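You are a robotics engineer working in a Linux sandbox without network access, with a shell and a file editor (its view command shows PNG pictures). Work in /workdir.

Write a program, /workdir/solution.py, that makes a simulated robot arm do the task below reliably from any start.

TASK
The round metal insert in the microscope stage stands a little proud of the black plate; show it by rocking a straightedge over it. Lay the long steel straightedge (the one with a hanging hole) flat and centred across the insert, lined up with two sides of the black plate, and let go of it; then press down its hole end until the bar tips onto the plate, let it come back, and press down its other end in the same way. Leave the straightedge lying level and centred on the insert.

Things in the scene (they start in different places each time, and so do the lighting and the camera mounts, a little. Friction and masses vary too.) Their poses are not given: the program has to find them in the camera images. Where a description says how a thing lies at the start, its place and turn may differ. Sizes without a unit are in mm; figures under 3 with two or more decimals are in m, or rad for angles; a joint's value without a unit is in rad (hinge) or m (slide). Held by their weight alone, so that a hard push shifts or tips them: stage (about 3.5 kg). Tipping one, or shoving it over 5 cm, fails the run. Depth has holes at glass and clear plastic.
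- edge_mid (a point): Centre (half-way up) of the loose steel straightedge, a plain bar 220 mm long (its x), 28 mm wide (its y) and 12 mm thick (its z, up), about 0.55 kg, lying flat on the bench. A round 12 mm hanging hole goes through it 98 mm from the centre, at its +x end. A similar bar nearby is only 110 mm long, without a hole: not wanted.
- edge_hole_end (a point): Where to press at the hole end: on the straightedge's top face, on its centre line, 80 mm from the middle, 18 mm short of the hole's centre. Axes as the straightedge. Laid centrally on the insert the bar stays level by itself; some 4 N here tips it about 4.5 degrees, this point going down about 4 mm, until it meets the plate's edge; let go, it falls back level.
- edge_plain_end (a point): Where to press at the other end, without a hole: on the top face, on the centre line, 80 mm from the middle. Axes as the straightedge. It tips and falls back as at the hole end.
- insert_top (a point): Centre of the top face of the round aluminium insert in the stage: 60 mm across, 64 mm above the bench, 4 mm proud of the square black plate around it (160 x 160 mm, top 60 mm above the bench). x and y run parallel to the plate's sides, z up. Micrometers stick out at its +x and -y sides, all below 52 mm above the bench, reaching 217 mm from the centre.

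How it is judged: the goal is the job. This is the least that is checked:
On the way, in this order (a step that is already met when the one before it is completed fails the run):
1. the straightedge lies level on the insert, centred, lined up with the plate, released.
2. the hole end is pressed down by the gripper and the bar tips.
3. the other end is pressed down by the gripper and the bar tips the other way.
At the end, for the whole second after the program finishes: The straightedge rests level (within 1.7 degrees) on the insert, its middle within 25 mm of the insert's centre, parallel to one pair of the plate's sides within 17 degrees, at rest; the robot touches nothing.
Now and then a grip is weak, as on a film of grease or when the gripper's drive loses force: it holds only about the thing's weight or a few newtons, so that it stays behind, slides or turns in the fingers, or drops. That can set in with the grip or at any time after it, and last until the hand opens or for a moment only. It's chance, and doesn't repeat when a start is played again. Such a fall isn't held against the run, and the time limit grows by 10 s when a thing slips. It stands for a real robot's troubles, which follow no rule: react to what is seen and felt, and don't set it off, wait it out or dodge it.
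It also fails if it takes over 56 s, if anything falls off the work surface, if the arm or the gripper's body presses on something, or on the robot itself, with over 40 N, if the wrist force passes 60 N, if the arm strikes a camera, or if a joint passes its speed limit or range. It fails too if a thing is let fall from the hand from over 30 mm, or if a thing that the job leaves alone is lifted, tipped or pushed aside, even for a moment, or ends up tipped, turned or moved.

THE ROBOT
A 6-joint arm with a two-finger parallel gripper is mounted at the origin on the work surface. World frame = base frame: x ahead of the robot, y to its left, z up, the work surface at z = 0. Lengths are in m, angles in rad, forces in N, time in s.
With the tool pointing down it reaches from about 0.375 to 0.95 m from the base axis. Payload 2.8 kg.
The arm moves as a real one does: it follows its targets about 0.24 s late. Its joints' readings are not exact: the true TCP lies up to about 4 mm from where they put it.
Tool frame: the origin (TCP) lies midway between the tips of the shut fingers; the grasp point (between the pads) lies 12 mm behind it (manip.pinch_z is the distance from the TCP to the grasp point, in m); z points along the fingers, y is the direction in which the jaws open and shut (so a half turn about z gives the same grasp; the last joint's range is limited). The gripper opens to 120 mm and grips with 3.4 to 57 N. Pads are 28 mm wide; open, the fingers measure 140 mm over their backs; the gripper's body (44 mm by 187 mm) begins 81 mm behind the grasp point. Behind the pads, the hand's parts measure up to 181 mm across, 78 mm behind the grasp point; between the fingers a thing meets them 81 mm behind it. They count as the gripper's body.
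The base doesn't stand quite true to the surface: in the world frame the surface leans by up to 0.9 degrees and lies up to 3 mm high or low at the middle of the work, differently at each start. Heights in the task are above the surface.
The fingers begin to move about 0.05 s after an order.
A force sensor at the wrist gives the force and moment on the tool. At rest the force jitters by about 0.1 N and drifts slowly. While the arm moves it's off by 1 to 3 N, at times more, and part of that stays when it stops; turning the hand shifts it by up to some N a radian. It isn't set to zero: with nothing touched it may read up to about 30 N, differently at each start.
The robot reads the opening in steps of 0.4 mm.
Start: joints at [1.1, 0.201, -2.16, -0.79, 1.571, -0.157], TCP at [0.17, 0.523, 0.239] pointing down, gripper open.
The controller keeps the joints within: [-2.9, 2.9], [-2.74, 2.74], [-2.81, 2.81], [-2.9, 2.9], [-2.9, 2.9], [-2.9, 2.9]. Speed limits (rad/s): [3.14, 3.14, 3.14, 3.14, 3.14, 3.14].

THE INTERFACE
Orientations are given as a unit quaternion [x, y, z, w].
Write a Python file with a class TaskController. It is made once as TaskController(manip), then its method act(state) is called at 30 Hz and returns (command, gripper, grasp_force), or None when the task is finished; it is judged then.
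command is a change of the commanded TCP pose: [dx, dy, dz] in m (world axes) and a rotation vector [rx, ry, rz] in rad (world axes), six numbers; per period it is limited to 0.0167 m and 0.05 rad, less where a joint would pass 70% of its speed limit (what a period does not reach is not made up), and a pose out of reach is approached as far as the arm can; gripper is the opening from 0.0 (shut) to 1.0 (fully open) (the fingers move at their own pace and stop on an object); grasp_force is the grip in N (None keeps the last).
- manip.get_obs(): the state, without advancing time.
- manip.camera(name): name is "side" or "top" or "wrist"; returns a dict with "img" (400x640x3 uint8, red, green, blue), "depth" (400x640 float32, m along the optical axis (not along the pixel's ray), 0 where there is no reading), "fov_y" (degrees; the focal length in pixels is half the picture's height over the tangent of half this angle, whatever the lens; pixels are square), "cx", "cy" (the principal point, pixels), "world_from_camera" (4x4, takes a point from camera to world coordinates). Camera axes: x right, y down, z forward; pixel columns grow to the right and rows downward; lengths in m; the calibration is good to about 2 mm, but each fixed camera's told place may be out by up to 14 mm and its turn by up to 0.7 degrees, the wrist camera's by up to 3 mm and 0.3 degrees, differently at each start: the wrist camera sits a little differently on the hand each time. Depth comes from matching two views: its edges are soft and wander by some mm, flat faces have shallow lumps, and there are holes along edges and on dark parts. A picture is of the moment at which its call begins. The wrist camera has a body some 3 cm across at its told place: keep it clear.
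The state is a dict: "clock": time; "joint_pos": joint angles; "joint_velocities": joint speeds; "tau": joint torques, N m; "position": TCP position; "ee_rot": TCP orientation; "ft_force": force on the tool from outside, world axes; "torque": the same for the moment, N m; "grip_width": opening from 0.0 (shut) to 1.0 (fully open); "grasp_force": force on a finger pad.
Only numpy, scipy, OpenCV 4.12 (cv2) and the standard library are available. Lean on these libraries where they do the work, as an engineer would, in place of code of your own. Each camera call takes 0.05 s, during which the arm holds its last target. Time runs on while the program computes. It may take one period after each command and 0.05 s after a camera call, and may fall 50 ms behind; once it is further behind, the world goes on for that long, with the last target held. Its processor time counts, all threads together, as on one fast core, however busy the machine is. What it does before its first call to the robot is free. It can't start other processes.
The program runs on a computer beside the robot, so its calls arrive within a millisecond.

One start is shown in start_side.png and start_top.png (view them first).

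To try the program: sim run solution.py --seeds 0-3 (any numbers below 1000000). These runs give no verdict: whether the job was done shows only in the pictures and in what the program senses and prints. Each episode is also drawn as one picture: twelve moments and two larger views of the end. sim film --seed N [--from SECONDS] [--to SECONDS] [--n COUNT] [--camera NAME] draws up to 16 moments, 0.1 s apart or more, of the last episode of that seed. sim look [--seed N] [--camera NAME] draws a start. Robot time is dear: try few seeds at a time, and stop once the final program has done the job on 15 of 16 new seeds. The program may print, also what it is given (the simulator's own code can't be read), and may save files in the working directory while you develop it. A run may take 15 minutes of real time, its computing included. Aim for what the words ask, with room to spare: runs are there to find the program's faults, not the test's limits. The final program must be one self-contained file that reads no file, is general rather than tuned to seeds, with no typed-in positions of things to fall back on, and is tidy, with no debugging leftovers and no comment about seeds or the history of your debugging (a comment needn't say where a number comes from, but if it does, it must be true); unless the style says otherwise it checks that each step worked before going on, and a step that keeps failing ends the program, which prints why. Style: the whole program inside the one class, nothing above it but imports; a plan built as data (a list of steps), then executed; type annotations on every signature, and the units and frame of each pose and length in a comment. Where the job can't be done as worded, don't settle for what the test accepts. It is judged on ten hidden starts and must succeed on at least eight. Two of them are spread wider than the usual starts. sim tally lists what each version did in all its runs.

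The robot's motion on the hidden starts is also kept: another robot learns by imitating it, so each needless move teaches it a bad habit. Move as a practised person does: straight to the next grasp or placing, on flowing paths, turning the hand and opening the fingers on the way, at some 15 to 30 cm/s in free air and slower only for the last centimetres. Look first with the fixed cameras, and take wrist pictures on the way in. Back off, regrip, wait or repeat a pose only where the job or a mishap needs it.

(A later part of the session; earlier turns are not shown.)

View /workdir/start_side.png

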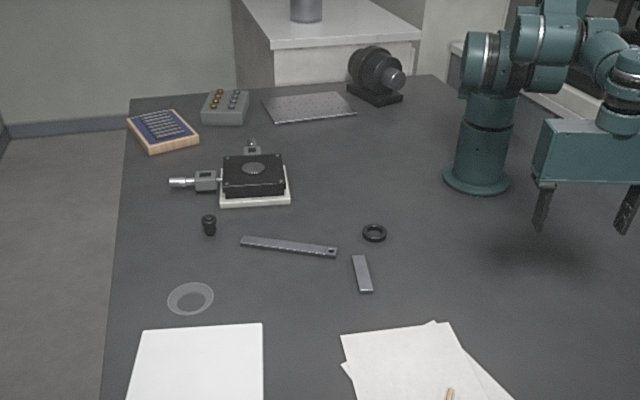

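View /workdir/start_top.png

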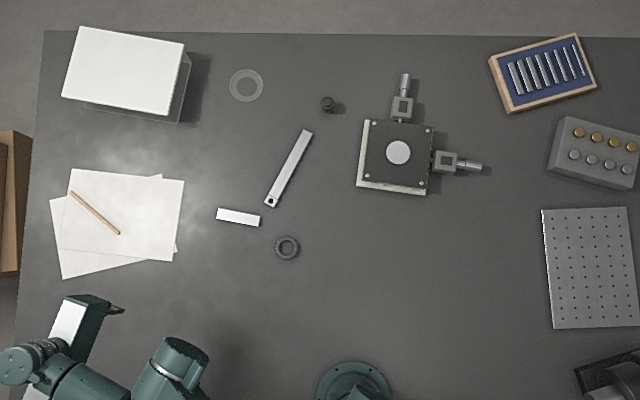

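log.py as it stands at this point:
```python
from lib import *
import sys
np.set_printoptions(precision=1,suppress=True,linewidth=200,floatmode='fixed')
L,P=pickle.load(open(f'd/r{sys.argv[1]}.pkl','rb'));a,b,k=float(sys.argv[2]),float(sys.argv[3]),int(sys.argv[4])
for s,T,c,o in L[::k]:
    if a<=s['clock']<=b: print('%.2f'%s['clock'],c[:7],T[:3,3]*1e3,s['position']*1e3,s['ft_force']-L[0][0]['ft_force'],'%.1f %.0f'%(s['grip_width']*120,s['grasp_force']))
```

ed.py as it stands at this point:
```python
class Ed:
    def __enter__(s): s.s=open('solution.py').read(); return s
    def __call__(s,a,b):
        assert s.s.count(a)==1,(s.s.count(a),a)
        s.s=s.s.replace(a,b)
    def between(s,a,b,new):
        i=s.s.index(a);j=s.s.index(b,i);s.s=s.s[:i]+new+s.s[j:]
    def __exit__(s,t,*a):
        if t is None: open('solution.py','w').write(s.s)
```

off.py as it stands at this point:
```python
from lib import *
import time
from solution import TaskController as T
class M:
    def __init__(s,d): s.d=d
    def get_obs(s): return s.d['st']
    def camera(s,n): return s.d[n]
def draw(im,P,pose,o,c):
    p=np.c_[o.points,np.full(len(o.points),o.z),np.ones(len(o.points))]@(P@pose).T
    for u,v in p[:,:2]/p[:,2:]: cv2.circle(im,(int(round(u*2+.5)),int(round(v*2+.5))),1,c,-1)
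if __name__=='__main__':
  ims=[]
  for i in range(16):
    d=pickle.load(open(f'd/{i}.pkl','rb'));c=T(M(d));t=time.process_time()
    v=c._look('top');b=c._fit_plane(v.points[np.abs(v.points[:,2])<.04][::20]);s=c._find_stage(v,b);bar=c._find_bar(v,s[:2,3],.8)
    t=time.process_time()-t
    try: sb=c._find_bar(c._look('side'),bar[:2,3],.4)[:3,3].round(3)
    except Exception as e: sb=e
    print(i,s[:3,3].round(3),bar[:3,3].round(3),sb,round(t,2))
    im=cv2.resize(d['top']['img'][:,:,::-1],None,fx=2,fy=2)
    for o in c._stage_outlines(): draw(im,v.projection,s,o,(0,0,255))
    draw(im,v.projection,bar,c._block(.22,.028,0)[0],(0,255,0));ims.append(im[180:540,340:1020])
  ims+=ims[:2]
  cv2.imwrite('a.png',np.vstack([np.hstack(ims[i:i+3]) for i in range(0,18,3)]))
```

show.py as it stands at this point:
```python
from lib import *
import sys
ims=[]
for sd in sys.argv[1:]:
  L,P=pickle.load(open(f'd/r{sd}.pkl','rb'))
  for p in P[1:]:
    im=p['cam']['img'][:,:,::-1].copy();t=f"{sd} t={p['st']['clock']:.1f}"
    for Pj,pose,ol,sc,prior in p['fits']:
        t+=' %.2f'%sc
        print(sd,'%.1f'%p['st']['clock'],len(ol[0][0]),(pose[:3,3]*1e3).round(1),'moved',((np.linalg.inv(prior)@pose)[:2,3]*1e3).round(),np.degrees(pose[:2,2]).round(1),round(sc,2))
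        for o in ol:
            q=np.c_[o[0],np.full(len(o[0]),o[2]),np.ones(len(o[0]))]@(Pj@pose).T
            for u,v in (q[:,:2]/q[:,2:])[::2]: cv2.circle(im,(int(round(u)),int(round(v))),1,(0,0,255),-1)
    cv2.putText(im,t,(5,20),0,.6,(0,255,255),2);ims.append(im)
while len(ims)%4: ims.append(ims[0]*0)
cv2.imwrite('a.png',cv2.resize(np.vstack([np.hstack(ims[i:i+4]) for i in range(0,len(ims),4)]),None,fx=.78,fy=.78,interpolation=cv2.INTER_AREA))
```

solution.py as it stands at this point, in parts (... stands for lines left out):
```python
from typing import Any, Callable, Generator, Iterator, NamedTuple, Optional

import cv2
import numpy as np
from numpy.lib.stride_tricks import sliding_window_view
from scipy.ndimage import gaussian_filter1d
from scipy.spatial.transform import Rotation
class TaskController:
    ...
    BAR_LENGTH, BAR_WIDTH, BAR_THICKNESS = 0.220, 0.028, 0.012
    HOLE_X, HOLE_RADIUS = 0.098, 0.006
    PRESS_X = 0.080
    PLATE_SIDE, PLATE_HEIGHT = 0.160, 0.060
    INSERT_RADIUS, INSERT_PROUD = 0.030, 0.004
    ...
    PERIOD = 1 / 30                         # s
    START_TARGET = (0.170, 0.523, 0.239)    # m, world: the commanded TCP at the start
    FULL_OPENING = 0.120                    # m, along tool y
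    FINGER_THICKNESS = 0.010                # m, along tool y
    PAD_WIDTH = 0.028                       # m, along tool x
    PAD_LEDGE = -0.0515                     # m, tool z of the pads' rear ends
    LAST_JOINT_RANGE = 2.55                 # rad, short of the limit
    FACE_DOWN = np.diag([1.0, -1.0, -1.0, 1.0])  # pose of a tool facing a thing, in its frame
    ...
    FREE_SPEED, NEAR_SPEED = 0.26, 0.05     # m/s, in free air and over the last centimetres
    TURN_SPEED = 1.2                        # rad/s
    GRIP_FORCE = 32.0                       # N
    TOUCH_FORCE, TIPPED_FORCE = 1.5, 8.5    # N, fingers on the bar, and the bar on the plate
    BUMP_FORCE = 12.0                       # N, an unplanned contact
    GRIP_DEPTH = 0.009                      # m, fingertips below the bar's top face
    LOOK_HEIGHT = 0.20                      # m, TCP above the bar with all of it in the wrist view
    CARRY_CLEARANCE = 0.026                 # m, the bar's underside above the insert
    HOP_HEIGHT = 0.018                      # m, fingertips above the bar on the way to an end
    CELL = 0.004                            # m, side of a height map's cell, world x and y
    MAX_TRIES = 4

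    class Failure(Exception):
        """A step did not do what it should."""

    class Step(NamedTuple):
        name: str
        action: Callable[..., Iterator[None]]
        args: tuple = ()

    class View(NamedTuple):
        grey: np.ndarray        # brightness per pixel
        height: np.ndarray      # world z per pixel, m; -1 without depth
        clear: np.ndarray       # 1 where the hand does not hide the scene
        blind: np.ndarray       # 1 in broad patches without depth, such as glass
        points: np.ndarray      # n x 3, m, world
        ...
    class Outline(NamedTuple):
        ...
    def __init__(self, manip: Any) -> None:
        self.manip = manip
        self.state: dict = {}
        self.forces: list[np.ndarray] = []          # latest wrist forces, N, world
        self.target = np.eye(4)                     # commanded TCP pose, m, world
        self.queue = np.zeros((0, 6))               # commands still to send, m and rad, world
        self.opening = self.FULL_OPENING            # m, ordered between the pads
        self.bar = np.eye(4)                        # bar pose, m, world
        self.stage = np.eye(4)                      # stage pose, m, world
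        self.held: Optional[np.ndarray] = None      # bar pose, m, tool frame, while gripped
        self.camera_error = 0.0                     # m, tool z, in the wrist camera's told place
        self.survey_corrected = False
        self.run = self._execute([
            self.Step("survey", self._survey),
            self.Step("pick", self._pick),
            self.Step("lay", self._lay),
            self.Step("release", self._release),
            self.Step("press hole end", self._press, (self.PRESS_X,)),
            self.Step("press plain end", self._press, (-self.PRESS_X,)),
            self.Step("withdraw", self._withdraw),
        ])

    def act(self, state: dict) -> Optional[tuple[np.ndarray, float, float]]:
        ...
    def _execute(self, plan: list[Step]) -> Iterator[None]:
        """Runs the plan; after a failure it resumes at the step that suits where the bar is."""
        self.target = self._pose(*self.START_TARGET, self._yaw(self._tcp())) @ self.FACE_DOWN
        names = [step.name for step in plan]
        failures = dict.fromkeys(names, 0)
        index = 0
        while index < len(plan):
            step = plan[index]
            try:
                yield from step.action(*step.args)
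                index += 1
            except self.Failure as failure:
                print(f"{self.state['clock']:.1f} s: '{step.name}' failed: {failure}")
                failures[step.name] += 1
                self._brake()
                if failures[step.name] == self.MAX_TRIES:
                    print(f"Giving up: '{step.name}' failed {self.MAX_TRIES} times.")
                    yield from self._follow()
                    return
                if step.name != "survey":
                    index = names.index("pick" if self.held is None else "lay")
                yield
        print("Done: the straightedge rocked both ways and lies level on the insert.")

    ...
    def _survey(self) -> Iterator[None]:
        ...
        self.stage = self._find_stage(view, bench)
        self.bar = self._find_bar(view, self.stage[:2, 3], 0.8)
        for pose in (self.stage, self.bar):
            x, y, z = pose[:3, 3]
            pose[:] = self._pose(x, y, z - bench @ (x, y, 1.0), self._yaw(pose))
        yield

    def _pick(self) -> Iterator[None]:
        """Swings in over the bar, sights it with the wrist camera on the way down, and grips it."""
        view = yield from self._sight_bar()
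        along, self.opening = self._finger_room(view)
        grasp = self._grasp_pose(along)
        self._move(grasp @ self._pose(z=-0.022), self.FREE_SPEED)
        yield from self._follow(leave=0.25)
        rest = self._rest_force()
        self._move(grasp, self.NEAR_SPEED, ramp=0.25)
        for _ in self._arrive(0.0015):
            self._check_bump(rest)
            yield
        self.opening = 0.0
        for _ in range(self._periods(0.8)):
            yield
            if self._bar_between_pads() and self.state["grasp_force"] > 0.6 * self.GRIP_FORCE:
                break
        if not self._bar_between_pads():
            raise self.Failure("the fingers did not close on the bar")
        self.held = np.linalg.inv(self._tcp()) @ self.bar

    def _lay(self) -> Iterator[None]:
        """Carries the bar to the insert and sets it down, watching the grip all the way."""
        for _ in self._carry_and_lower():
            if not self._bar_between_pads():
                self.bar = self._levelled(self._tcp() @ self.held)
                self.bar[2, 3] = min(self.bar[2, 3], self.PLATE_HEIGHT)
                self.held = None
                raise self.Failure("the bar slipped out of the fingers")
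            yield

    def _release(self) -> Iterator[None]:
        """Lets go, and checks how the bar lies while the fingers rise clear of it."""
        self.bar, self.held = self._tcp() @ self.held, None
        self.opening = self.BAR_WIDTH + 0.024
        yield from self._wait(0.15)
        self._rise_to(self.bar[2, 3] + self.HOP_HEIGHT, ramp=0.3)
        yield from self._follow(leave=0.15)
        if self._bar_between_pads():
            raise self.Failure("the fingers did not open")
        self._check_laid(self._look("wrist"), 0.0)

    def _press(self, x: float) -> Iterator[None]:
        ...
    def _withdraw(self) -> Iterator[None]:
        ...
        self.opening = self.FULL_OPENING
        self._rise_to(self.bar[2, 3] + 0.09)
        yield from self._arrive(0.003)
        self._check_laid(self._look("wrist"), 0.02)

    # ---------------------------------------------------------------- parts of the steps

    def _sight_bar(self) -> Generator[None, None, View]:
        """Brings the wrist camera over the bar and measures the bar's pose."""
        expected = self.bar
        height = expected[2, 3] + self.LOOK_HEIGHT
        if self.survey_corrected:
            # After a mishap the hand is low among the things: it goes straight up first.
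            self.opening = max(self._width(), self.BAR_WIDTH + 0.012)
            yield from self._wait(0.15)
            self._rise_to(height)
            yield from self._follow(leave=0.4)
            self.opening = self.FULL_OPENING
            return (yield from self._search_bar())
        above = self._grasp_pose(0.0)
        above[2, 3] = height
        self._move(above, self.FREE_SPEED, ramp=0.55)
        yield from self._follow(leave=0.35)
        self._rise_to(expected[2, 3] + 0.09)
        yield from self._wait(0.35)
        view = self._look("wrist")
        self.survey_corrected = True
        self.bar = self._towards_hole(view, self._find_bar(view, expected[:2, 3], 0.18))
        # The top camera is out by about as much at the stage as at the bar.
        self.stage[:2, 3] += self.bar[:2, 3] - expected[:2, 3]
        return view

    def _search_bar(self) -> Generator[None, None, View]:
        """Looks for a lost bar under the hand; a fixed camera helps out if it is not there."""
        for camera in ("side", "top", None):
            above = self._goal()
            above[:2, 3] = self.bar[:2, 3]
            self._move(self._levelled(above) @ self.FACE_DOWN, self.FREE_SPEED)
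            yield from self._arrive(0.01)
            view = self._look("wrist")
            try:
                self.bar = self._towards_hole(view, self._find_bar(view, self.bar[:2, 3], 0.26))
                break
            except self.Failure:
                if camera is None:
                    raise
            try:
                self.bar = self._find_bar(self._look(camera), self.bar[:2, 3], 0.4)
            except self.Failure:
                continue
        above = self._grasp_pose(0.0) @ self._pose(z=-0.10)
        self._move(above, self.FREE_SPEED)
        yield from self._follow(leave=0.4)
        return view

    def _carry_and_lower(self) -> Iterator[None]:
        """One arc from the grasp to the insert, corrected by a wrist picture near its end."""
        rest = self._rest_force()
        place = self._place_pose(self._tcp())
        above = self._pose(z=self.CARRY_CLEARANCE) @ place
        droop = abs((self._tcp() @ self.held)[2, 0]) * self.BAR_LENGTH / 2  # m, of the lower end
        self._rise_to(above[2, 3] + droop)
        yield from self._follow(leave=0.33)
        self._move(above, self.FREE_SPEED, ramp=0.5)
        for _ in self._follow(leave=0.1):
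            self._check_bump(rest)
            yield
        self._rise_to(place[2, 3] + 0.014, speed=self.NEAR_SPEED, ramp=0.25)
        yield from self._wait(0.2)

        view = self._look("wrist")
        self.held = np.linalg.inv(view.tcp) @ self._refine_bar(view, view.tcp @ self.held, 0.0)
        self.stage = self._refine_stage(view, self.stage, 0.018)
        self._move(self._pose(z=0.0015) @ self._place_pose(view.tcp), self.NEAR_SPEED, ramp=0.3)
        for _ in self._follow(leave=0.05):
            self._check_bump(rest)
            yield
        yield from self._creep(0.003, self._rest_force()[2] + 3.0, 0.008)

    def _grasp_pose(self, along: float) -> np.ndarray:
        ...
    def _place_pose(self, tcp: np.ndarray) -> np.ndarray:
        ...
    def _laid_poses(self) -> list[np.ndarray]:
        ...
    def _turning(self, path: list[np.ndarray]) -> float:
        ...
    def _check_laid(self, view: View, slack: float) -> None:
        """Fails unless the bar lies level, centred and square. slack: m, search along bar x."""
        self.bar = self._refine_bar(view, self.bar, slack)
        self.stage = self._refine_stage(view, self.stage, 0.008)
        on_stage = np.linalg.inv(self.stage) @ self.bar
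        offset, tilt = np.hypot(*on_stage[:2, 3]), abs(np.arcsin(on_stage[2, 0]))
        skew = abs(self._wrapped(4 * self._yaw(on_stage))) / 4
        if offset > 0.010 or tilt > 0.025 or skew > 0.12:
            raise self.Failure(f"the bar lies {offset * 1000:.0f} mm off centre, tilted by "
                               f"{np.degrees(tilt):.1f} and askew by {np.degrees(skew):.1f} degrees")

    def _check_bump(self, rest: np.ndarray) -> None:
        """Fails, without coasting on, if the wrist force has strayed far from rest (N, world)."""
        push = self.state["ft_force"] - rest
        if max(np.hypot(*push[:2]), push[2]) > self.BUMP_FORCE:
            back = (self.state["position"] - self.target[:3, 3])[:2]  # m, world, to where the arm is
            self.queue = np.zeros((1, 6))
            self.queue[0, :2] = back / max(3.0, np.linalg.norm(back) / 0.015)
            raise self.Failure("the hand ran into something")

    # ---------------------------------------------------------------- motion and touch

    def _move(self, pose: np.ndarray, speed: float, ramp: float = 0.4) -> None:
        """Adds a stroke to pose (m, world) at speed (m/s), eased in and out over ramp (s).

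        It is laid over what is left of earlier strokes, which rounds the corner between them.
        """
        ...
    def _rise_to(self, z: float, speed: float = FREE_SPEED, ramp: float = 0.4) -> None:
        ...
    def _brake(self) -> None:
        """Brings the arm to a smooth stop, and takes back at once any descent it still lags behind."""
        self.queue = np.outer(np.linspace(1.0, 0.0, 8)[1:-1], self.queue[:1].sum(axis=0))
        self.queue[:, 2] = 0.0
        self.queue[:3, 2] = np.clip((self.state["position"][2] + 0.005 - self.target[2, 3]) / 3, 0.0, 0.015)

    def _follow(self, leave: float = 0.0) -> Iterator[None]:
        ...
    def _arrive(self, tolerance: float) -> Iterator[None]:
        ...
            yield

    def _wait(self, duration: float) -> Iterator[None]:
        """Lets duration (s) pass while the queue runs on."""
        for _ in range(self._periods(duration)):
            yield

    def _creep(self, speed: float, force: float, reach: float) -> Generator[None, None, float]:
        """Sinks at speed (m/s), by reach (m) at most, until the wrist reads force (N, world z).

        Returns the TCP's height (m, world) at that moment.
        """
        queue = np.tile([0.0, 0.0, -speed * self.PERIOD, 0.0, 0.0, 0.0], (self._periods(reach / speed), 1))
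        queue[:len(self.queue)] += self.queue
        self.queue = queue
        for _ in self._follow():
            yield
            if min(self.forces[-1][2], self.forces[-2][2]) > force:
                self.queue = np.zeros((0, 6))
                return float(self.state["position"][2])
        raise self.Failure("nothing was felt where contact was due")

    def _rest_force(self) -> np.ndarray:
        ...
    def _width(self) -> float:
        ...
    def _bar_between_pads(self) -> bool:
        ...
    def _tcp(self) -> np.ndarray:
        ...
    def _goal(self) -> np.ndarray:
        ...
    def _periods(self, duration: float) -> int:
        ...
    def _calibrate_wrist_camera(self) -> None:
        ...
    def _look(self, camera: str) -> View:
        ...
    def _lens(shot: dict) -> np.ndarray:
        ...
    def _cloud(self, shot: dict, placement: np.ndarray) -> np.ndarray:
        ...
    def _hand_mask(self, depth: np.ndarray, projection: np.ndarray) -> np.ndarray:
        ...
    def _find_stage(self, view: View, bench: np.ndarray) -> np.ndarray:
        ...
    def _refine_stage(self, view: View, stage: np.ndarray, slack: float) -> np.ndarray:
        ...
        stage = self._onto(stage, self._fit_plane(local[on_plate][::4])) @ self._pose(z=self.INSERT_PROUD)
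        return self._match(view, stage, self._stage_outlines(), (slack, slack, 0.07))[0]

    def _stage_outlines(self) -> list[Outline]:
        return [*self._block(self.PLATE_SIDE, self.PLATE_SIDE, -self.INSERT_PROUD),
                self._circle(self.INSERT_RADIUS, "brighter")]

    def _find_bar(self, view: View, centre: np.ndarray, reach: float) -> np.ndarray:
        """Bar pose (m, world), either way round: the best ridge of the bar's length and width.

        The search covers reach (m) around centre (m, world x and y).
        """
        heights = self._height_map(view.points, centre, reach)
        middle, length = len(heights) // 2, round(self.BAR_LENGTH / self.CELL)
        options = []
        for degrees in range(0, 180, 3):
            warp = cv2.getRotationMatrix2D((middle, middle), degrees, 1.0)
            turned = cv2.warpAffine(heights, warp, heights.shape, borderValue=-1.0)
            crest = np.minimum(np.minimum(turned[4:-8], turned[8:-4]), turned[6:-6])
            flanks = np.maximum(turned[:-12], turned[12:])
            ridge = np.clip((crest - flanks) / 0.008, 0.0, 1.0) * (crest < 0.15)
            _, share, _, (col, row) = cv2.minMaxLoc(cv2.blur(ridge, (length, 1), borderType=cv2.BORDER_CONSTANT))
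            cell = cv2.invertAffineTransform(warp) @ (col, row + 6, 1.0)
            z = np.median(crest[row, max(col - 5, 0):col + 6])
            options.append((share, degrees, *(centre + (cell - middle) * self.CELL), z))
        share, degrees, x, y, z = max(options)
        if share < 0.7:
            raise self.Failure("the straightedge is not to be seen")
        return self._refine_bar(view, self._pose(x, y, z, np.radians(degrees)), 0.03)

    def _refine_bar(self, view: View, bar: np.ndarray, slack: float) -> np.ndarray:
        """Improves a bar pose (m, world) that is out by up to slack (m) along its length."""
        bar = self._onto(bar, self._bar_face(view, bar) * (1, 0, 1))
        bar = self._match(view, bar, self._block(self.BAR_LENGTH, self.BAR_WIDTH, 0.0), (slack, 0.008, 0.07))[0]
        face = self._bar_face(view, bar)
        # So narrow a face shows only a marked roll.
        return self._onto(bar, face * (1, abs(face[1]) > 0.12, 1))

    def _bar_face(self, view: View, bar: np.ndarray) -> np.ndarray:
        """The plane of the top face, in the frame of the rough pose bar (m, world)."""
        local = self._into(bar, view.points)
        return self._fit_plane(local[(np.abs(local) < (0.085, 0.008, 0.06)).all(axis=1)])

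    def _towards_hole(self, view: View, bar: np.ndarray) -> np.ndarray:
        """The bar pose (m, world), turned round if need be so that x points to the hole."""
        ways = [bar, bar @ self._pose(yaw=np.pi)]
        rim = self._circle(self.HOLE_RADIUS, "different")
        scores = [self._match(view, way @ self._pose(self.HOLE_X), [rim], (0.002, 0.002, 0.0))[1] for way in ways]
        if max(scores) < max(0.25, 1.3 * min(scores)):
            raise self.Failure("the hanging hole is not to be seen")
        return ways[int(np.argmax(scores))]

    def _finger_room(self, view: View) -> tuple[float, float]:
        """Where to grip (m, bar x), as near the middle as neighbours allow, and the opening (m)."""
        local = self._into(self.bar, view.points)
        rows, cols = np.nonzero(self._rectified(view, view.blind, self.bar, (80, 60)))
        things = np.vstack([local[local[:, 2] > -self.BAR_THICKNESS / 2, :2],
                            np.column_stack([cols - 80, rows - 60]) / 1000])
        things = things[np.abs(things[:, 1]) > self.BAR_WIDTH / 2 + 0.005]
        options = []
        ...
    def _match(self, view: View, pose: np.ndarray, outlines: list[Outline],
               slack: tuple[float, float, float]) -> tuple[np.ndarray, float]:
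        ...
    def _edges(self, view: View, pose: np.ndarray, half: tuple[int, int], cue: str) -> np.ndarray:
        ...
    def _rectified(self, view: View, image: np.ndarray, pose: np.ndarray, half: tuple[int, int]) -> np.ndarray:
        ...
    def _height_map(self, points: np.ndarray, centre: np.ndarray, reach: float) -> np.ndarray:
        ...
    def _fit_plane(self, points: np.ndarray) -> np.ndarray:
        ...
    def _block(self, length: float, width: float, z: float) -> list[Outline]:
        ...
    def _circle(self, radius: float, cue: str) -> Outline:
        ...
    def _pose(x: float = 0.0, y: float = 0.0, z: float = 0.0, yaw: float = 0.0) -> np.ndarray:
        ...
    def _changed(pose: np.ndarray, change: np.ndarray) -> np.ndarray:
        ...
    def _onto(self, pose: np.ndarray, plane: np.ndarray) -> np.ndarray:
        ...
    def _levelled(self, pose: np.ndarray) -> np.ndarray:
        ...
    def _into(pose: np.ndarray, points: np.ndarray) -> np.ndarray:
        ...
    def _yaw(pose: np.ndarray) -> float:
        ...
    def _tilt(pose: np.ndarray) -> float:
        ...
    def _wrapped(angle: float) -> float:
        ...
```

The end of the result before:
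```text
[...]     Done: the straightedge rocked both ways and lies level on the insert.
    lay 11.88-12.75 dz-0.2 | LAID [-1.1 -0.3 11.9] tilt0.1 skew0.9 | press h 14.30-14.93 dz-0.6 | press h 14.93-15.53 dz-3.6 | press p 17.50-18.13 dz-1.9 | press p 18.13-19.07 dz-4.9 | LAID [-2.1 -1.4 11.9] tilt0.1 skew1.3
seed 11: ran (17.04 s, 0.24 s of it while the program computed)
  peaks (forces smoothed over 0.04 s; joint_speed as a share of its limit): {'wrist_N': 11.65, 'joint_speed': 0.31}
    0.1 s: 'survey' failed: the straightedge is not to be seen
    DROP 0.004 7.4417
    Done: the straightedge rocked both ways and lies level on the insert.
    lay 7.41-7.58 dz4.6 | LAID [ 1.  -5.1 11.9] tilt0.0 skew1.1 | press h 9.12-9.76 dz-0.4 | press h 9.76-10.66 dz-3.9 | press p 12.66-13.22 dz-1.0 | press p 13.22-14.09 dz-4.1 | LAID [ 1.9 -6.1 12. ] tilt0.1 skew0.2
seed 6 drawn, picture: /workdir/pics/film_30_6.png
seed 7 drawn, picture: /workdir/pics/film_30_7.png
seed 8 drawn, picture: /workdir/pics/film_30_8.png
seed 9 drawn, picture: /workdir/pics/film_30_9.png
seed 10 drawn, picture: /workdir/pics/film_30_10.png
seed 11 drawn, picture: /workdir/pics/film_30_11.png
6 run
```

```bash
cd /workdir; sed -i 's/for p in P\[1:\]:/for p in P[2:][:int(__import__("os").environ.get("N",99))]:/' show.py; N=4 python3 show.py 7 8 9 10 11 | awk '$3==80'; python3 log.py 11 7.1 8.1 1;  python3 log.py 9 6.5 11.5 3
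```

View /workdir/a.png

```text
7 3.1 80 [638.1 176.2  16.8] moved [-1.  1.] [ 0.1 -0.5] 0.63
7 7.7 80 [590.1  63.5  15.1] moved [3. 3.] [ 0.  -0.1] 0.62
7 11.5 80 [484.9 -53.9 101. ] moved [ 0. -1.] [ 0.1 -0.2] 0.11
7 11.5 80 [480.3 -59.2  65. ] moved [1. 1.] [-0.8 -0.4] 0.23
7 13.2 80 [482.3 -59.6  77. ] moved [0. 2.] [-0.8 -0.3] 0.22
7 13.2 80 [480.3 -59.2  65. ] moved [0. 0.] [-0.8 -0.4] 0.22
8 2.5 80 [544.  320.6  15.8] moved [-1.  2.] [-0.   0.1] 0.62
8 7.6 80 [603.7  96.8  55.6] moved [12.  2.] [-2.1 10. ] 0.31
8 7.6 80 [581.4 128.8  46.9] moved [-12.   1.] [-4.4 16.4] 0.42
8 8.4 80 [592.4 141.9  45.8] moved [2. 2.] [-4.1 15.4] 0.46
9 2.3 80 [457.8 302.3  14.7] moved [2. 0.] [-0.   0.1] 0.59
9 8.3 80 [603.  -79.9   3.5] moved [9. 7.] [-0.9  2.4] 0.26
9 9.4 80 [603.3 -51.   15.6] moved [2. 0.] [-0.1  0.2] 0.63
10 2.5 80 [564.6 368.4  17.4] moved [-1.  2.] [ 0.4 -0.3] 0.62
10 8.5 80 [ 519.1 -184.5   77.2] moved [-1.  1.] [ 0.5 -0.1] 0.6
10 11.3 80 [ 511.6 -211.6   97.6] moved [ 0. -2.] [1.  1.2] 0.11
10 11.3 80 [ 517.8 -222.3   66.1] moved [-4. -3.] [ 0.3 -0.2] 0.28
10 13.2 80 [ 517.9 -223.5   77.8] moved [-0.  1.] [ 0.4 -0.1] 0.23
10 13.2 80 [ 517.8 -222.3   65.9] moved [-0.  0.] [ 0.3 -0.1] 0.24
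11 0.3 80 [ 592.1 -171.5   57.3] moved [0. 2.] [0. 0.] 0.54
11 0.3 80 [441.4 220.9   2.3] moved [-2.  0.] [-0.1  0.3] 0.54
11 2.6 80 [465.4 220.1  10.8] moved [1. 1.] [-0.1  0.5] 0.64
11 6.9 80 [ 613.8 -166.1  100.7] moved [0. 2.] [0. 0.] 0.11
11 6.9 80 [ 610.8 -175.9   65.5] moved [-5.  4.] [-0.8  0.7] 0.21
7.11 lay [ 613.1 -172.9   77.1] [ 613.9 -169.8   86.9] [-0.1 -0.2 -4.4] 27.7 32
7.14 lay [ 612.2 -173.3   75.6] [ 613.4 -169.9   85.3] [ 0.1  0.0 -4.7] 27.7 32
7.17 lay [ 611.3 -173.7   74.3] [ 613.0 -169.9   83.6] [-1.5  0.1 -5.3] 27.7 32
7.21 lay [ 610.5 -174.0   73.1] [ 613.2 -170.3   82.2] [-0.9  0.1 -6.2] 27.7 32
7.24 lay [ 609.8 -174.3   72.1] [ 614.0 -170.9   81.5] [ 0.1  0.5 -5.9] 27.7 32
7.28 lay [ 609.2 -174.6   71.3] [ 615.0 -171.8   81.1] [ 0.4  0.6 -5.2] 27.7 32
7.31 lay [ 608.8 -174.7   70.8] [ 616.0 -172.7   80.8] [ 0.2 -0.7 -5.2] 27.7 32
7.34 lay [ 608.6 -174.8   70.5] [ 616.4 -173.5   80.2] [ 1.1 -0.3 -5.1] 27.7 32
7.38 lay [ 608.6 -174.8   70.4] [ 615.8 -173.8   79.0] [ 0.9 -0.4 -5.1] 27.7 32
7.41 lay [ 608.5 -174.8   70.3] [ 614.5 -173.7   77.2] [-0.1 -0.6 -5.5] 27.7 32
7.44 lay [ 608.5 -174.8   70.2] [ 612.9 -173.5   75.1] [-0.8 -0.0 -5.5] 27.7 32
7.47 lay [ 608.5 -174.8   70.1] [ 611.4 -173.5   73.4] [-1.1 -0.0 -6.4] 27.7 32
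7.51 lay [ 608.5 -174.8   70.0] [ 610.5 -173.6   72.3] [-1.8  0.7 -2.1] 28.8 0
7.54 lay [ 608.5 -174.8   69.9] [ 610.9 -174.0   72.6] [-1.0  0.7 -1.7] 30.6 0
7.58 release [ 608.5 -174.8   69.9] [ 611.7 -174.8   73.4] [-0.3  0.1  0.4] 31.4 0
7.61 release [ 608.5 -174.8   69.9] [ 611.8 -175.1   73.5] [-1.1  0.2  1.0] 31.0 1
7.64 release [ 608.5 -174.8   69.9] [ 611.2 -175.1   72.8] [-0.4 -0.3  0.8] 29.9 0
7.67 release [ 608.5 -174.8   69.9] [ 610.7 -175.0   72.1] [-0.0  0.5  0.5] 35.0 0
7.71 release [ 608.5 -174.8   69.9] [ 610.3 -175.0   71.7] [-0.3  0.0  0.3] 42.3 0
7.74 release [ 608.5 -174.8   70.0] [ 610.0 -175.0   71.3] [ 0.3 -0.1  0.5] 47.1 0
7.78 release [ 608.5 -174.8   70.7] [ 609.8 -175.0   71.1] [ 0.1 -0.5  0.7] 49.6 0
7.81 release [ 608.5 -174.8   72.3] [ 609.6 -175.0   70.8] [ 0.3 -0.3  0.4] 50.7 0
7.84 release [ 608.5 -174.8   75.3] [ 609.4 -174.9   70.5] [ 0.2 -0.1  0.4] 51.4 0
7.88 release [ 608.5 -174.8   79.7] [ 609.2 -174.9   70.4] [ 0.1 -0.4  0.2] 51.8 0
7.91 release [ 608.5 -174.8   85.0] [ 609.0 -174.8   70.3] [-0.1 -0.3  0.0] 51.8 0
7.94 release [ 608.5 -174.8   90.2] [ 608.9 -174.8   70.3] [0.0 0.0 0.2] 51.8 0
7.97 release [ 608.5 -174.8   94.6] [ 608.8 -174.8   70.2] [0.1 0.1 0.5] 51.8 0
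8.01 press h [ 608.5 -174.9   97.6] [ 608.5 -174.7   70.2] [ 0.3 -0.1 -0.4] 52.2 0
8.09 press h [ 608.5 -175.2   99.3] [ 607.2 -174.3   74.7] [-1.1  0.2 -0.6] 52.2 0
6.58 lay [ 631.7 -219.1   92.6] [ 608.0 -154.3   92.4] [ 0.0  2.4 -5.9] 27.7 32
6.67 lay [ 638.1 -238.3   92.6] [ 617.1 -179.1   93.4] [-0.5  2.9 -0.8] 30.6 0
6.78 lay [ 641.7 -249.0   92.6] [ 626.3 -203.5   95.0] [ 0.0 -0.0 -0.3] 25.9 0
6.88 pick [ 642.9 -252.7   99.6] [ 632.2 -223.7   94.5] [-1.4 -1.8 -0.5] 5.1 0
6.97 pick [ 643.4 -254.2   99.6] [ 636.4 -237.8   94.9] [-0.9  0.5  0.4] 17.1 0
7.08 pick [ 643.4 -254.2  100.9] [ 639.8 -246.4   97.5] [ 0.5  0.3 -0.2] 36.5 0
7.17 pick [ 643.4 -254.2  109.9] [ 641.8 -250.2   99.0] [0.6 0.7 0.2] 39.4 0
7.28 pick [ 643.4 -254.2  129.6] [ 641.9 -251.8   99.3] [0.3 0.8 0.3] 40.1 0
7.38 pick [ 643.4 -254.2  154.5] [ 639.4 -251.2  100.3] [-0.2 -0.1 -2.0] 40.1 0
7.47 pick [ 643.4 -254.2  179.8] [ 641.2 -252.3  116.8] [-1.5  0.4 -0.2] 40.1 0
7.58 pick [ 643.4 -254.2  205.1] [ 642.5 -253.1  138.3] [-1.0  1.0 -0.0] 40.1 0
7.67 pick [ 643.1 -253.0  230.0] [ 642.7 -253.2  161.4] [-0.7  0.4  0.4] 41.2 0
7.78 pick [ 640.6 -244.8  249.7] [ 643.1 -253.4  186.0] [-0.3  1.2  0.4] 62.0 0
7.88 pick [ 635.6 -228.0  258.6] [ 642.6 -253.2  210.6] [ 0.4  1.9 -1.3] 89.7 0
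7.97 pick [ 631.3 -213.4  260.0] [ 640.0 -250.5  232.1] [0.3 0.7 1.0] 114.2 0
8.07 pick [ 629.7 -208.3  260.0] [ 639.5 -240.7  249.7] [1.8 1.0 2.1] 119.3 0
8.18 pick [ 629.6 -207.9  260.0] [ 635.8 -227.6  256.9] [0.0 0.9 0.6] 120.0 0
8.28 pick [ 629.6 -207.8  260.0] [ 631.7 -217.1  257.2] [ 0.3  0.6 -0.0] 120.0 0
8.47 pick [ 629.0 -204.9  260.0] [ 629.9 -209.9  258.9] [-0.2  0.9  0.4] 120.0 0
8.57 pick [ 626.5 -192.8  260.0] [ 629.5 -208.6  259.0] [-0.1  0.6  0.4] 120.0 0
8.68 pick [ 622.1 -171.7  260.0] [ 628.3 -205.2  258.8] [0.5 0.6 0.1] 120.0 0
8.78 pick [ 617.1 -147.8  260.0] [ 625.4 -195.4  257.9] [0.4 0.7 0.6] 120.0 0
8.88 pick [ 612.1 -123.7  260.0] [ 622.3 -179.0  258.0] [ 1.5  0.7 -0.7] 120.0 0
8.97 pick [ 607.3 -101.0  260.0] [ 619.0 -158.5  259.2] [ 0.7  0.9 -1.2] 120.0 0
9.07 pick [604.1 -85.5 260.0] [ 614.7 -136.0  259.5] [-1.1  1.0 -0.7] 120.0 0
9.18 pick [603.0 -80.1 260.0] [ 610.2 -114.0  259.6] [-0.1  2.3  0.8] 120.0 0
9.28 pick [602.9 -79.7 260.0] [606.8 -97.1 259.9] [-0.1  0.9  0.3] 120.0 0
9.38 pick [602.9 -79.6 259.9] [604.6 -87.4 259.9] [-0.1  1.9 -0.2] 120.0 0
9.53 pick [602.9 -79.1 257.0] [603.2 -82.2 259.6] [-0.0  0.6  0.1] 120.0 0
9.62 pick [602.9 -76.8 244.9] [603.0 -81.0 259.4] [-0.2  0.8  0.5] 120.0 0
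9.72 pick [603.0 -72.9 223.6] [603.3 -80.0 259.1] [-0.4  0.5  0.6] 120.0 0
9.82 pick [603.0 -68.4 199.4] [605.1 -78.4 253.6] [ 0.6 -0.1  2.5] 120.0 0
9.93 pick [603.1 -63.8 175.2] [604.2 -75.1 235.8] [-0.6  1.1  1.5] 120.0 0
10.03 pick [603.2 -59.3 150.9] [604.7 -71.4 215.2] [ 0.1  1.2 -0.8] 120.0 0
10.12 pick [603.2 -55.0 124.8] [604.9 -67.2 192.4] [-1.0  1.3  1.2] 113.8 0
10.22 pick [603.2 -52.1  96.1] [605.4 -62.9 168.6] [-0.2  2.3 -0.1] 89.0 0
10.32 pick [603.3 -51.1  68.0] [606.1 -58.8 143.5] [ 1.7  0.8 -0.2] 63.1 0
10.43 pick [603.3 -51.0  44.8] [606.5 -55.6 116.3] [0.7 0.4 0.2] 56.9 0
10.53 pick [603.3 -51.0  31.1] [606.5 -53.6  88.8] [-0.2  0.5 -0.2] 56.2 0
10.62 pick [603.3 -51.0  24.7] [604.9 -52.4  63.7] [ 0.3  1.0 -1.9] 56.2 0
10.72 pick [603.3 -51.0  19.9] [602.4 -51.4  44.5] [ 0.6  0.5 -1.1] 56.2 0
10.82 pick [603.3 -51.0  15.2] [600.6 -50.8  32.3] [-0.2  1.7 -0.4] 56.2 0
10.93 pick [603.3 -51.0  10.5] [601.8 -50.9  25.2] [0.6 0.9 0.3] 56.2 0
11.03 pick [603.3 -51.0   7.2] [602.8 -51.1  19.4] [-0.3  1.5 -0.1] 56.2 0
11.12 pick [603.3 -51.0   6.5] [602.9 -51.0  14.0] [-0.5  1.3  1.0] 56.2 0
11.22 pick [603.3 -51.0   6.5] [602.8 -51.0   9.8] [ 0.2  1.1 -0.3] 56.2 0
11.32 pick [603.3 -51.0   6.5] [602.9 -51.0   7.8] [0.0 1.0 0.4] 56.2 0
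11.43 pick [603.3 -51.0   6.5] [603.1 -51.0   7.0] [-0.0  1.0  0.4] 50.0 0
```

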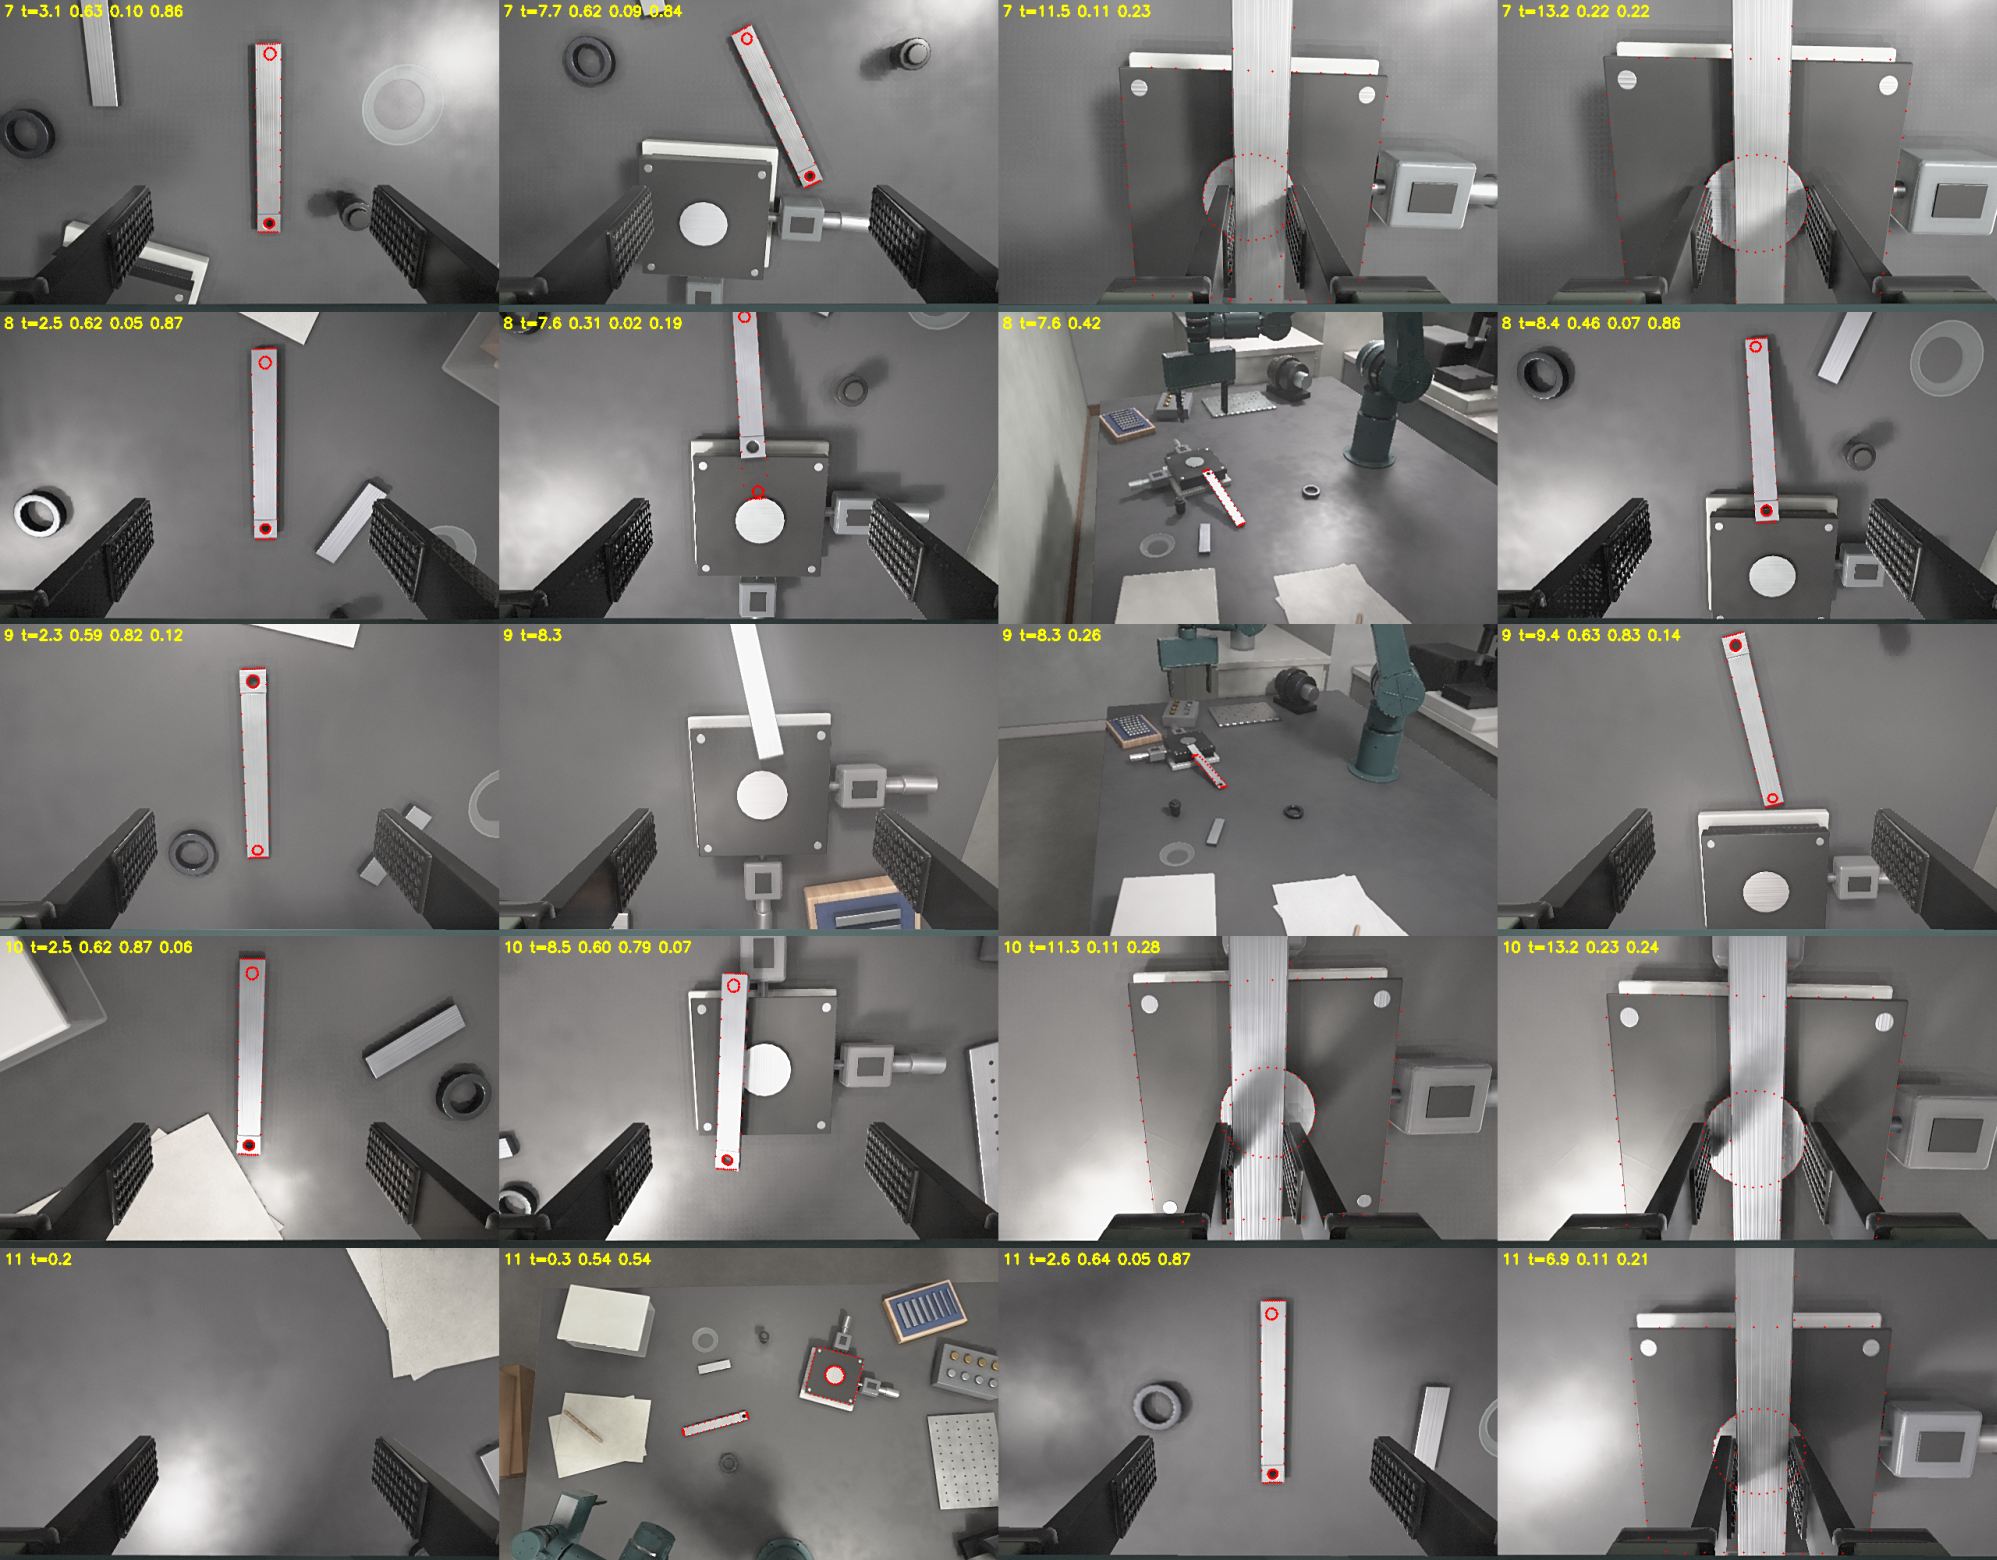

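```bash
cd /workdir; python3 - <<'E'
from ed import Ed
with Ed() as r:
    r.between("    def _find_bar(","    def _bar_face",'''    def _find_bar(self, view: View, centre: np.ndarray, reach: float) -> np.ndarray:
        """Bar pose (m, world), either way round: of the likely ridges, the one its outline fits best.

        The search covers reach (m) around centre (m, world x and y).
        """
        best, best_score = None, 0.3
        for ridge in self._ridges(view, centre, reach):
            try:
                bar, score = self._refine_bar(view, ridge, 0.03)
            except self.Failure:
                continue
            if score > best_score:
                best, best_score = bar, score
        if best is None:
            raise self.Failure("the straightedge is not to be seen")
        return best

    def _ridges(self, view: View, centre: np.ndarray, reach: float) -> list[np.ndarray]:
        """Poses (m, world) of up to three ridges as wide as the bar and over half as long."""
        heights = self._height_map(view.points, centre, reach)
        middle, length = len(heights) // 2, round(self.BAR_LENGTH / self.CELL)
        options = []
        for degrees in range(0, 180, 3):
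            warp = cv2.getRotationMatrix2D((middle, middle), degrees, 1.0)
            turned = cv2.warpAffine(heights, warp, heights.shape, borderValue=-1.0)
            # The crest spans two cells to each side; the flanks lie six cells out.
            crest = np.minimum(np.minimum(turned[4:-8], turned[8:-4]), turned[6:-6])
            flanks = np.maximum(turned[:-12], turned[12:])
            ridge = np.clip((crest - flanks) / 0.007, 0.0, 1.0) * (crest < 0.15)
            _, share, _, (col, row) = cv2.minMaxLoc(cv2.blur(ridge, (length, 1), borderType=cv2.BORDER_CONSTANT))
            cell = cv2.invertAffineTransform(warp) @ (col, row + 6, 1.0)
            z = np.median(crest[row, max(col - 5, 0):col + 6])
            options.append((share, degrees, *(centre + (cell - middle) * self.CELL), z))
        ridges: list[np.ndarray] = []
        for share, degrees, x, y, z in sorted(options, reverse=True):
            if share > 0.55 and all(np.linalg.norm(other[:2, 3] - (x, y)) > 0.04 for other in ridges):
                ridges.append(self._pose(x, y, z, np.radians(degrees)))
        return ridges[:3]

    def _refine_bar(self, view: View, bar: np.ndarray, slack: float) -> tuple[np.ndarray, float]:
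        """Improves a bar pose (m, world) that is out by up to slack (m) lengthwise; scores the fit."""
        bar = self._onto(bar, self._bar_face(view, bar) * (1, 0, 1))
        bar, score = self._match(view, bar, self._block(self.BAR_LENGTH, self.BAR_WIDTH, 0.0), (slack, 0.008, 0.07))
        face = self._bar_face(view, bar)
        # So narrow a face shows only a marked roll.
        return self._onto(bar, face * (1, abs(face[1]) > 0.12, 1)), score

''')
    r("view.tcp @ self.held, 0.0)","view.tcp @ self.held, 0.0)[0]")
    r("self._refine_bar(view, self.bar, slack)","self._refine_bar(view, self.bar, slack)[0]")
    r.between("    def _pick(","    def _release",'''    def _pick(self) -> Iterator[None]:
        """Swings in over the bar, sights it with the wrist camera on the way down, and grips it."""
        first_try, self.pick_tried = not self.pick_tried, True
        view = yield from (self._sight_bar() if first_try else self._search_bar())
        along, self.opening = self._finger_room(view)
        grasp = self._grasp_pose(along)
        self._move(grasp @ self._pose(z=-0.024), self.FREE_SPEED)
        yield from self._follow(leave=0.25)
        self._move(grasp, self.NEAR_SPEED, ramp=0.25)
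        yield from self._guarded(self._arrive(0.0015), self._rest_force())
        if not (yield from self._grip()):
            self.opening = self.BAR_WIDTH + 0.010
            yield from self._wait(0.25)
            if not (yield from self._grip()):
                raise self.Failure("the fingers get no firm hold of the bar")
        self.held = np.linalg.inv(self._tcp()) @ self.bar

    def _lay(self) -> Iterator[None]:
        """Carries the bar to the insert and sets it down, watching the grip all the way."""
        for _ in self._carry_and_lower():
            if not self._bar_between_pads():
                self.held = None
                raise self.Failure("the bar slipped out of the fingers")
            if self.state["grasp_force"] > 1.0:
                self.bar = self._tcp() @ self.held
            yield

''')
    r.between("    def _sight_bar(","    def _carry_and_lower",'''    def _sight_bar(self) -> Generator[None, None, View]:
        """Curves down onto the surveyed bar and measures its pose with the wrist camera."""
        expected, above = self.bar, self._grasp_pose(0.0)
        above[2, 3] = expected[2, 3] + self.LOOK_HEIGHT
        self._move(above, self.FREE_SPEED, ramp=0.55)
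        yield from self._follow(leave=0.35)
        self._move_to_height(expected[2, 3] + 0.09)
        yield from self._wait(0.35)
        view = self._look("wrist")
        self.bar = self._find_bar(view, expected[:2, 3], 0.18)
        self.bar = self._towards_hole(view, self.bar)
        # The top camera is out by about as much at the stage as at the bar.
        self.stage[:2, 3] += self.bar[:2, 3] - expected[:2, 3]
        return view

    def _search_bar(self) -> Generator[None, None, View]:
        """After a mishap: rises, and looks for the bar until two wrist pictures show it lying still.

        The fixed cameras point the way if it is not under the hand.
        """
        self.opening = max(self._width(), self.BAR_WIDTH + 0.012)
        height = min(self.bar[2, 3], self.PLATE_HEIGHT) + self.LOOK_HEIGHT  # m, world
        self._move_to_height(height)
        yield from self._follow(leave=0.4)
        self.opening = self.FULL_OPENING
        above = self._levelled(self._goal()) @ self.FACE_DOWN
        seen: Optional[np.ndarray] = None  # the bar's middle in the last wrist picture, m, world
        for helper in ("side", "top") * 2:
            above[:2, 3] = self.bar[:2, 3]
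            close_up = self._grasp_pose(0.0) @ self._pose(z=-0.16)
            self._move(above if seen is None else close_up, self.FREE_SPEED)
            yield from self._arrive(0.01)
            view = self._look("wrist")
            try:
                self.bar = self._towards_hole(view, self._find_bar(view, self.bar[:2, 3], 0.26))
            except self.Failure:
                seen = None
                with suppress(self.Failure):
                    self.bar = self._find_bar(self._look(helper), self.bar[:2, 3], 0.4)
                continue
            if seen is not None and np.linalg.norm(self.bar[:3, 3] - seen) < 0.005:
                return view
            seen = self.bar[:3, 3]
        raise self.Failure("the straightedge is not to be seen lying flat and still")

    def _grip(self) -> Generator[None, None, bool]:
        """Shuts the fingers; tells whether they came to a firm stop at the bar's width."""
        self.opening = 0.0
        for _ in self._wait(0.35):
            yield
            if self._bar_between_pads() and self.state["grasp_force"] > 0.6 * self.GRIP_FORCE:
                return True
        return False

''')
    r("from typing","from contextlib import suppress\nfrom typing")
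    r("self.survey_corrected = False","self.pick_tried = False")
    r("""        for _ in self._follow(leave=0.1):
            self._check_bump(rest)
            yield
""","""        yield from self._guarded(self._follow(leave=0.1), rest)
""")
    r("""        for _ in self._follow(leave=0.05):
            self._check_bump(rest)
            yield
""","""        yield from self._guarded(self._follow(leave=0.05), rest)
""")
    r.between("    def _check_bump","    # ---------------------------------------------------------------- motion","")
    r("    def _creep(",'''    def _guarded(self, motion: Iterator[None], rest: np.ndarray) -> Iterator[None]:
        """Runs motion; fails, without coasting on, if the force strays far from rest (N, world)."""
        for _ in motion:
            push = self.state["ft_force"] - rest
            if max(np.hypot(*push[:2]), push[2]) > self.BUMP_FORCE:
                back = (self.state["position"] - self.target[:3, 3])[:2]  # m, world, to where the arm is
                self.queue = np.zeros((1, 6))
                self.queue[0, :2] = back / max(3.0, np.linalg.norm(back) / 0.008)
                raise self.Failure("the hand ran into something")
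            yield

    def _creep(''')
    r("/ 3, 0.0, 0.015)","/ 3, 0.0, 0.013)")
    r.s=r.s.replace("_rise_to","_move_to_height")
    r("    MAX_TRIES = 4\n","")
    r("        args: tuple = ()\n","        tries: int\n        args: tuple = ()\n")
    r("self._survey)","self._survey, 4)");r("self._pick)","self._pick, 3)");r("self._lay)","self._lay, 4)");r("self._release)","self._release, 3)")
    r("self._press, (self","self._press, 2, (self");r("self._press, (-self","self._press, 2, (-self");r("self._withdraw)","self._withdraw, 2)")
    r.s=r.s.replace("self.MAX_TRIES","step.tries")
E
cat > chk.py <<'E'
from off import *
import glob
class U(T):
    def _refine_bar(s,*a):
        r=super()._refine_bar(*a); s.sc.append(round(float(r[1]),2)); return r
om=cv2.minMaxLoc;sh=[]
def mm(a):
    r=om(a);sh.append(r[1]);return r
cv2.minMaxLoc=mm
def go(n,cam,st):
    c=U(M({'st':st,n:cam}));c.sc=[];sh.clear()
    try: c._find_bar(c._look(n),np.array([.55,.2] if n=='side' else [.55,-.15]),.4 if n=='side' else .8)
    except Exception as e: pass
    return '%s %.2f %s'%(n,max(sh),c.sc)
for i in range(16):
    d=pickle.load(open(f'd/{i}.pkl','rb'));o=[go(n,d[n],d['st']) for n in('top','side')]
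    if i<12:
        L,P=pickle.load(open(f'd/r{i}.pkl','rb'));o+=[go('top',p['cam'],p['st']) for p in P if p['name']=='top']
        f=np.array([l[0]['ft_force'] for l in L if l[2]=='lay']);k=[l[2] for l in L].index('lay');f=f-np.median([l[0]['ft_force'] for l in L[k-15:k]],0)
        o+=['carry force %.1f %.1f'%(np.hypot(f[:,0],f[:,1]).max(),f[10:,2].max())]
    print(i,*o,sep='  ')
E
python3 chk.py
```

```text
0  top 0.97 [0.53, 0.2, 0.19]  side 0.75 [0.36, 0.11, 0.2]  top 0.97 [0.53, 0.2, 0.19]  carry force 2.6 -1.6
1  top 0.89 [0.51, 0.2, 0.24]  side 0.78 [0.3, 0.15]  top 0.89 [0.51, 0.2, 0.24]  carry force 3.8 -2.3
2  top 0.84 [0.5, 0.19, 0.22]  side 0.93 [0.43, 0.07]  top 0.84 [0.5, 0.19, 0.22]  carry force 3.8 -3.1
3  top 0.95 [0.55, 0.22, 0.21]  side 0.89 [0.42]  top 0.95 [0.55, 0.22, 0.21]  carry force 2.8 -2.3
4  top 0.94 [0.52, 0.2, 0.22]  side 0.82 [0.35]  top 0.94 [0.52, 0.2, 0.22]  carry force 3.6 -1.4
5  top 0.96 [0.49, 0.22, 0.22]  side 0.89 [0.37, 0.16]  top 0.96 [0.49, 0.22, 0.22]  carry force 2.5 -2.7
6  top 0.96 [0.52, 0.21, 0.18]  side 0.88 [0.44, 0.42, 0.23]  top 0.94 [0.51, 0.21, 0.18]  carry force 2.6 -1.9
7  top 0.83 [0.56, 0.2, 0.19]  side 0.98 [0.43, 0.19]  top 0.80 [0.55, 0.23, 0.19]  carry force 3.2 2.1
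8  top 0.90 [0.56, 0.18, 0.19]  side 0.92 [0.49, 0.22]  top 0.90 [0.56, 0.2, 0.19]  carry force 3.1 1.7
9  top 0.90 [0.54, 0.18]  side 0.92 [0.48, 0.2, 0.21]  top 0.85 [0.51, 0.22, 0.18]  carry force 7.7 0.9
10  top 0.87 [0.49, 0.23, 0.21]  side 0.86 [0.42, 0.2]  top 0.80 [0.49, 0.21, 0.23]  carry force 3.1 1.2
11  top 0.82 [0.53, 0.21]  side 0.90 [0.46]  top 0.75 [0.52, 0.23, 0.18]  top 0.79 [0.54, 0.19, 0.23]  carry force 2.9 -2.0
12  top 0.85 [0.46, 0.19, 0.25]  side 0.98 [0.53, 0.31]
13  top 0.96 [0.54, 0.18, 0.2]  side 0.96 [0.43, 0.19]
14  top 0.83 [0.55, 0.18, 0.18]  side 0.89 [0.44]
15  top 0.91 [0.53, 0.29, 0.18]  side 0.94 [0.35, 0.19]
```

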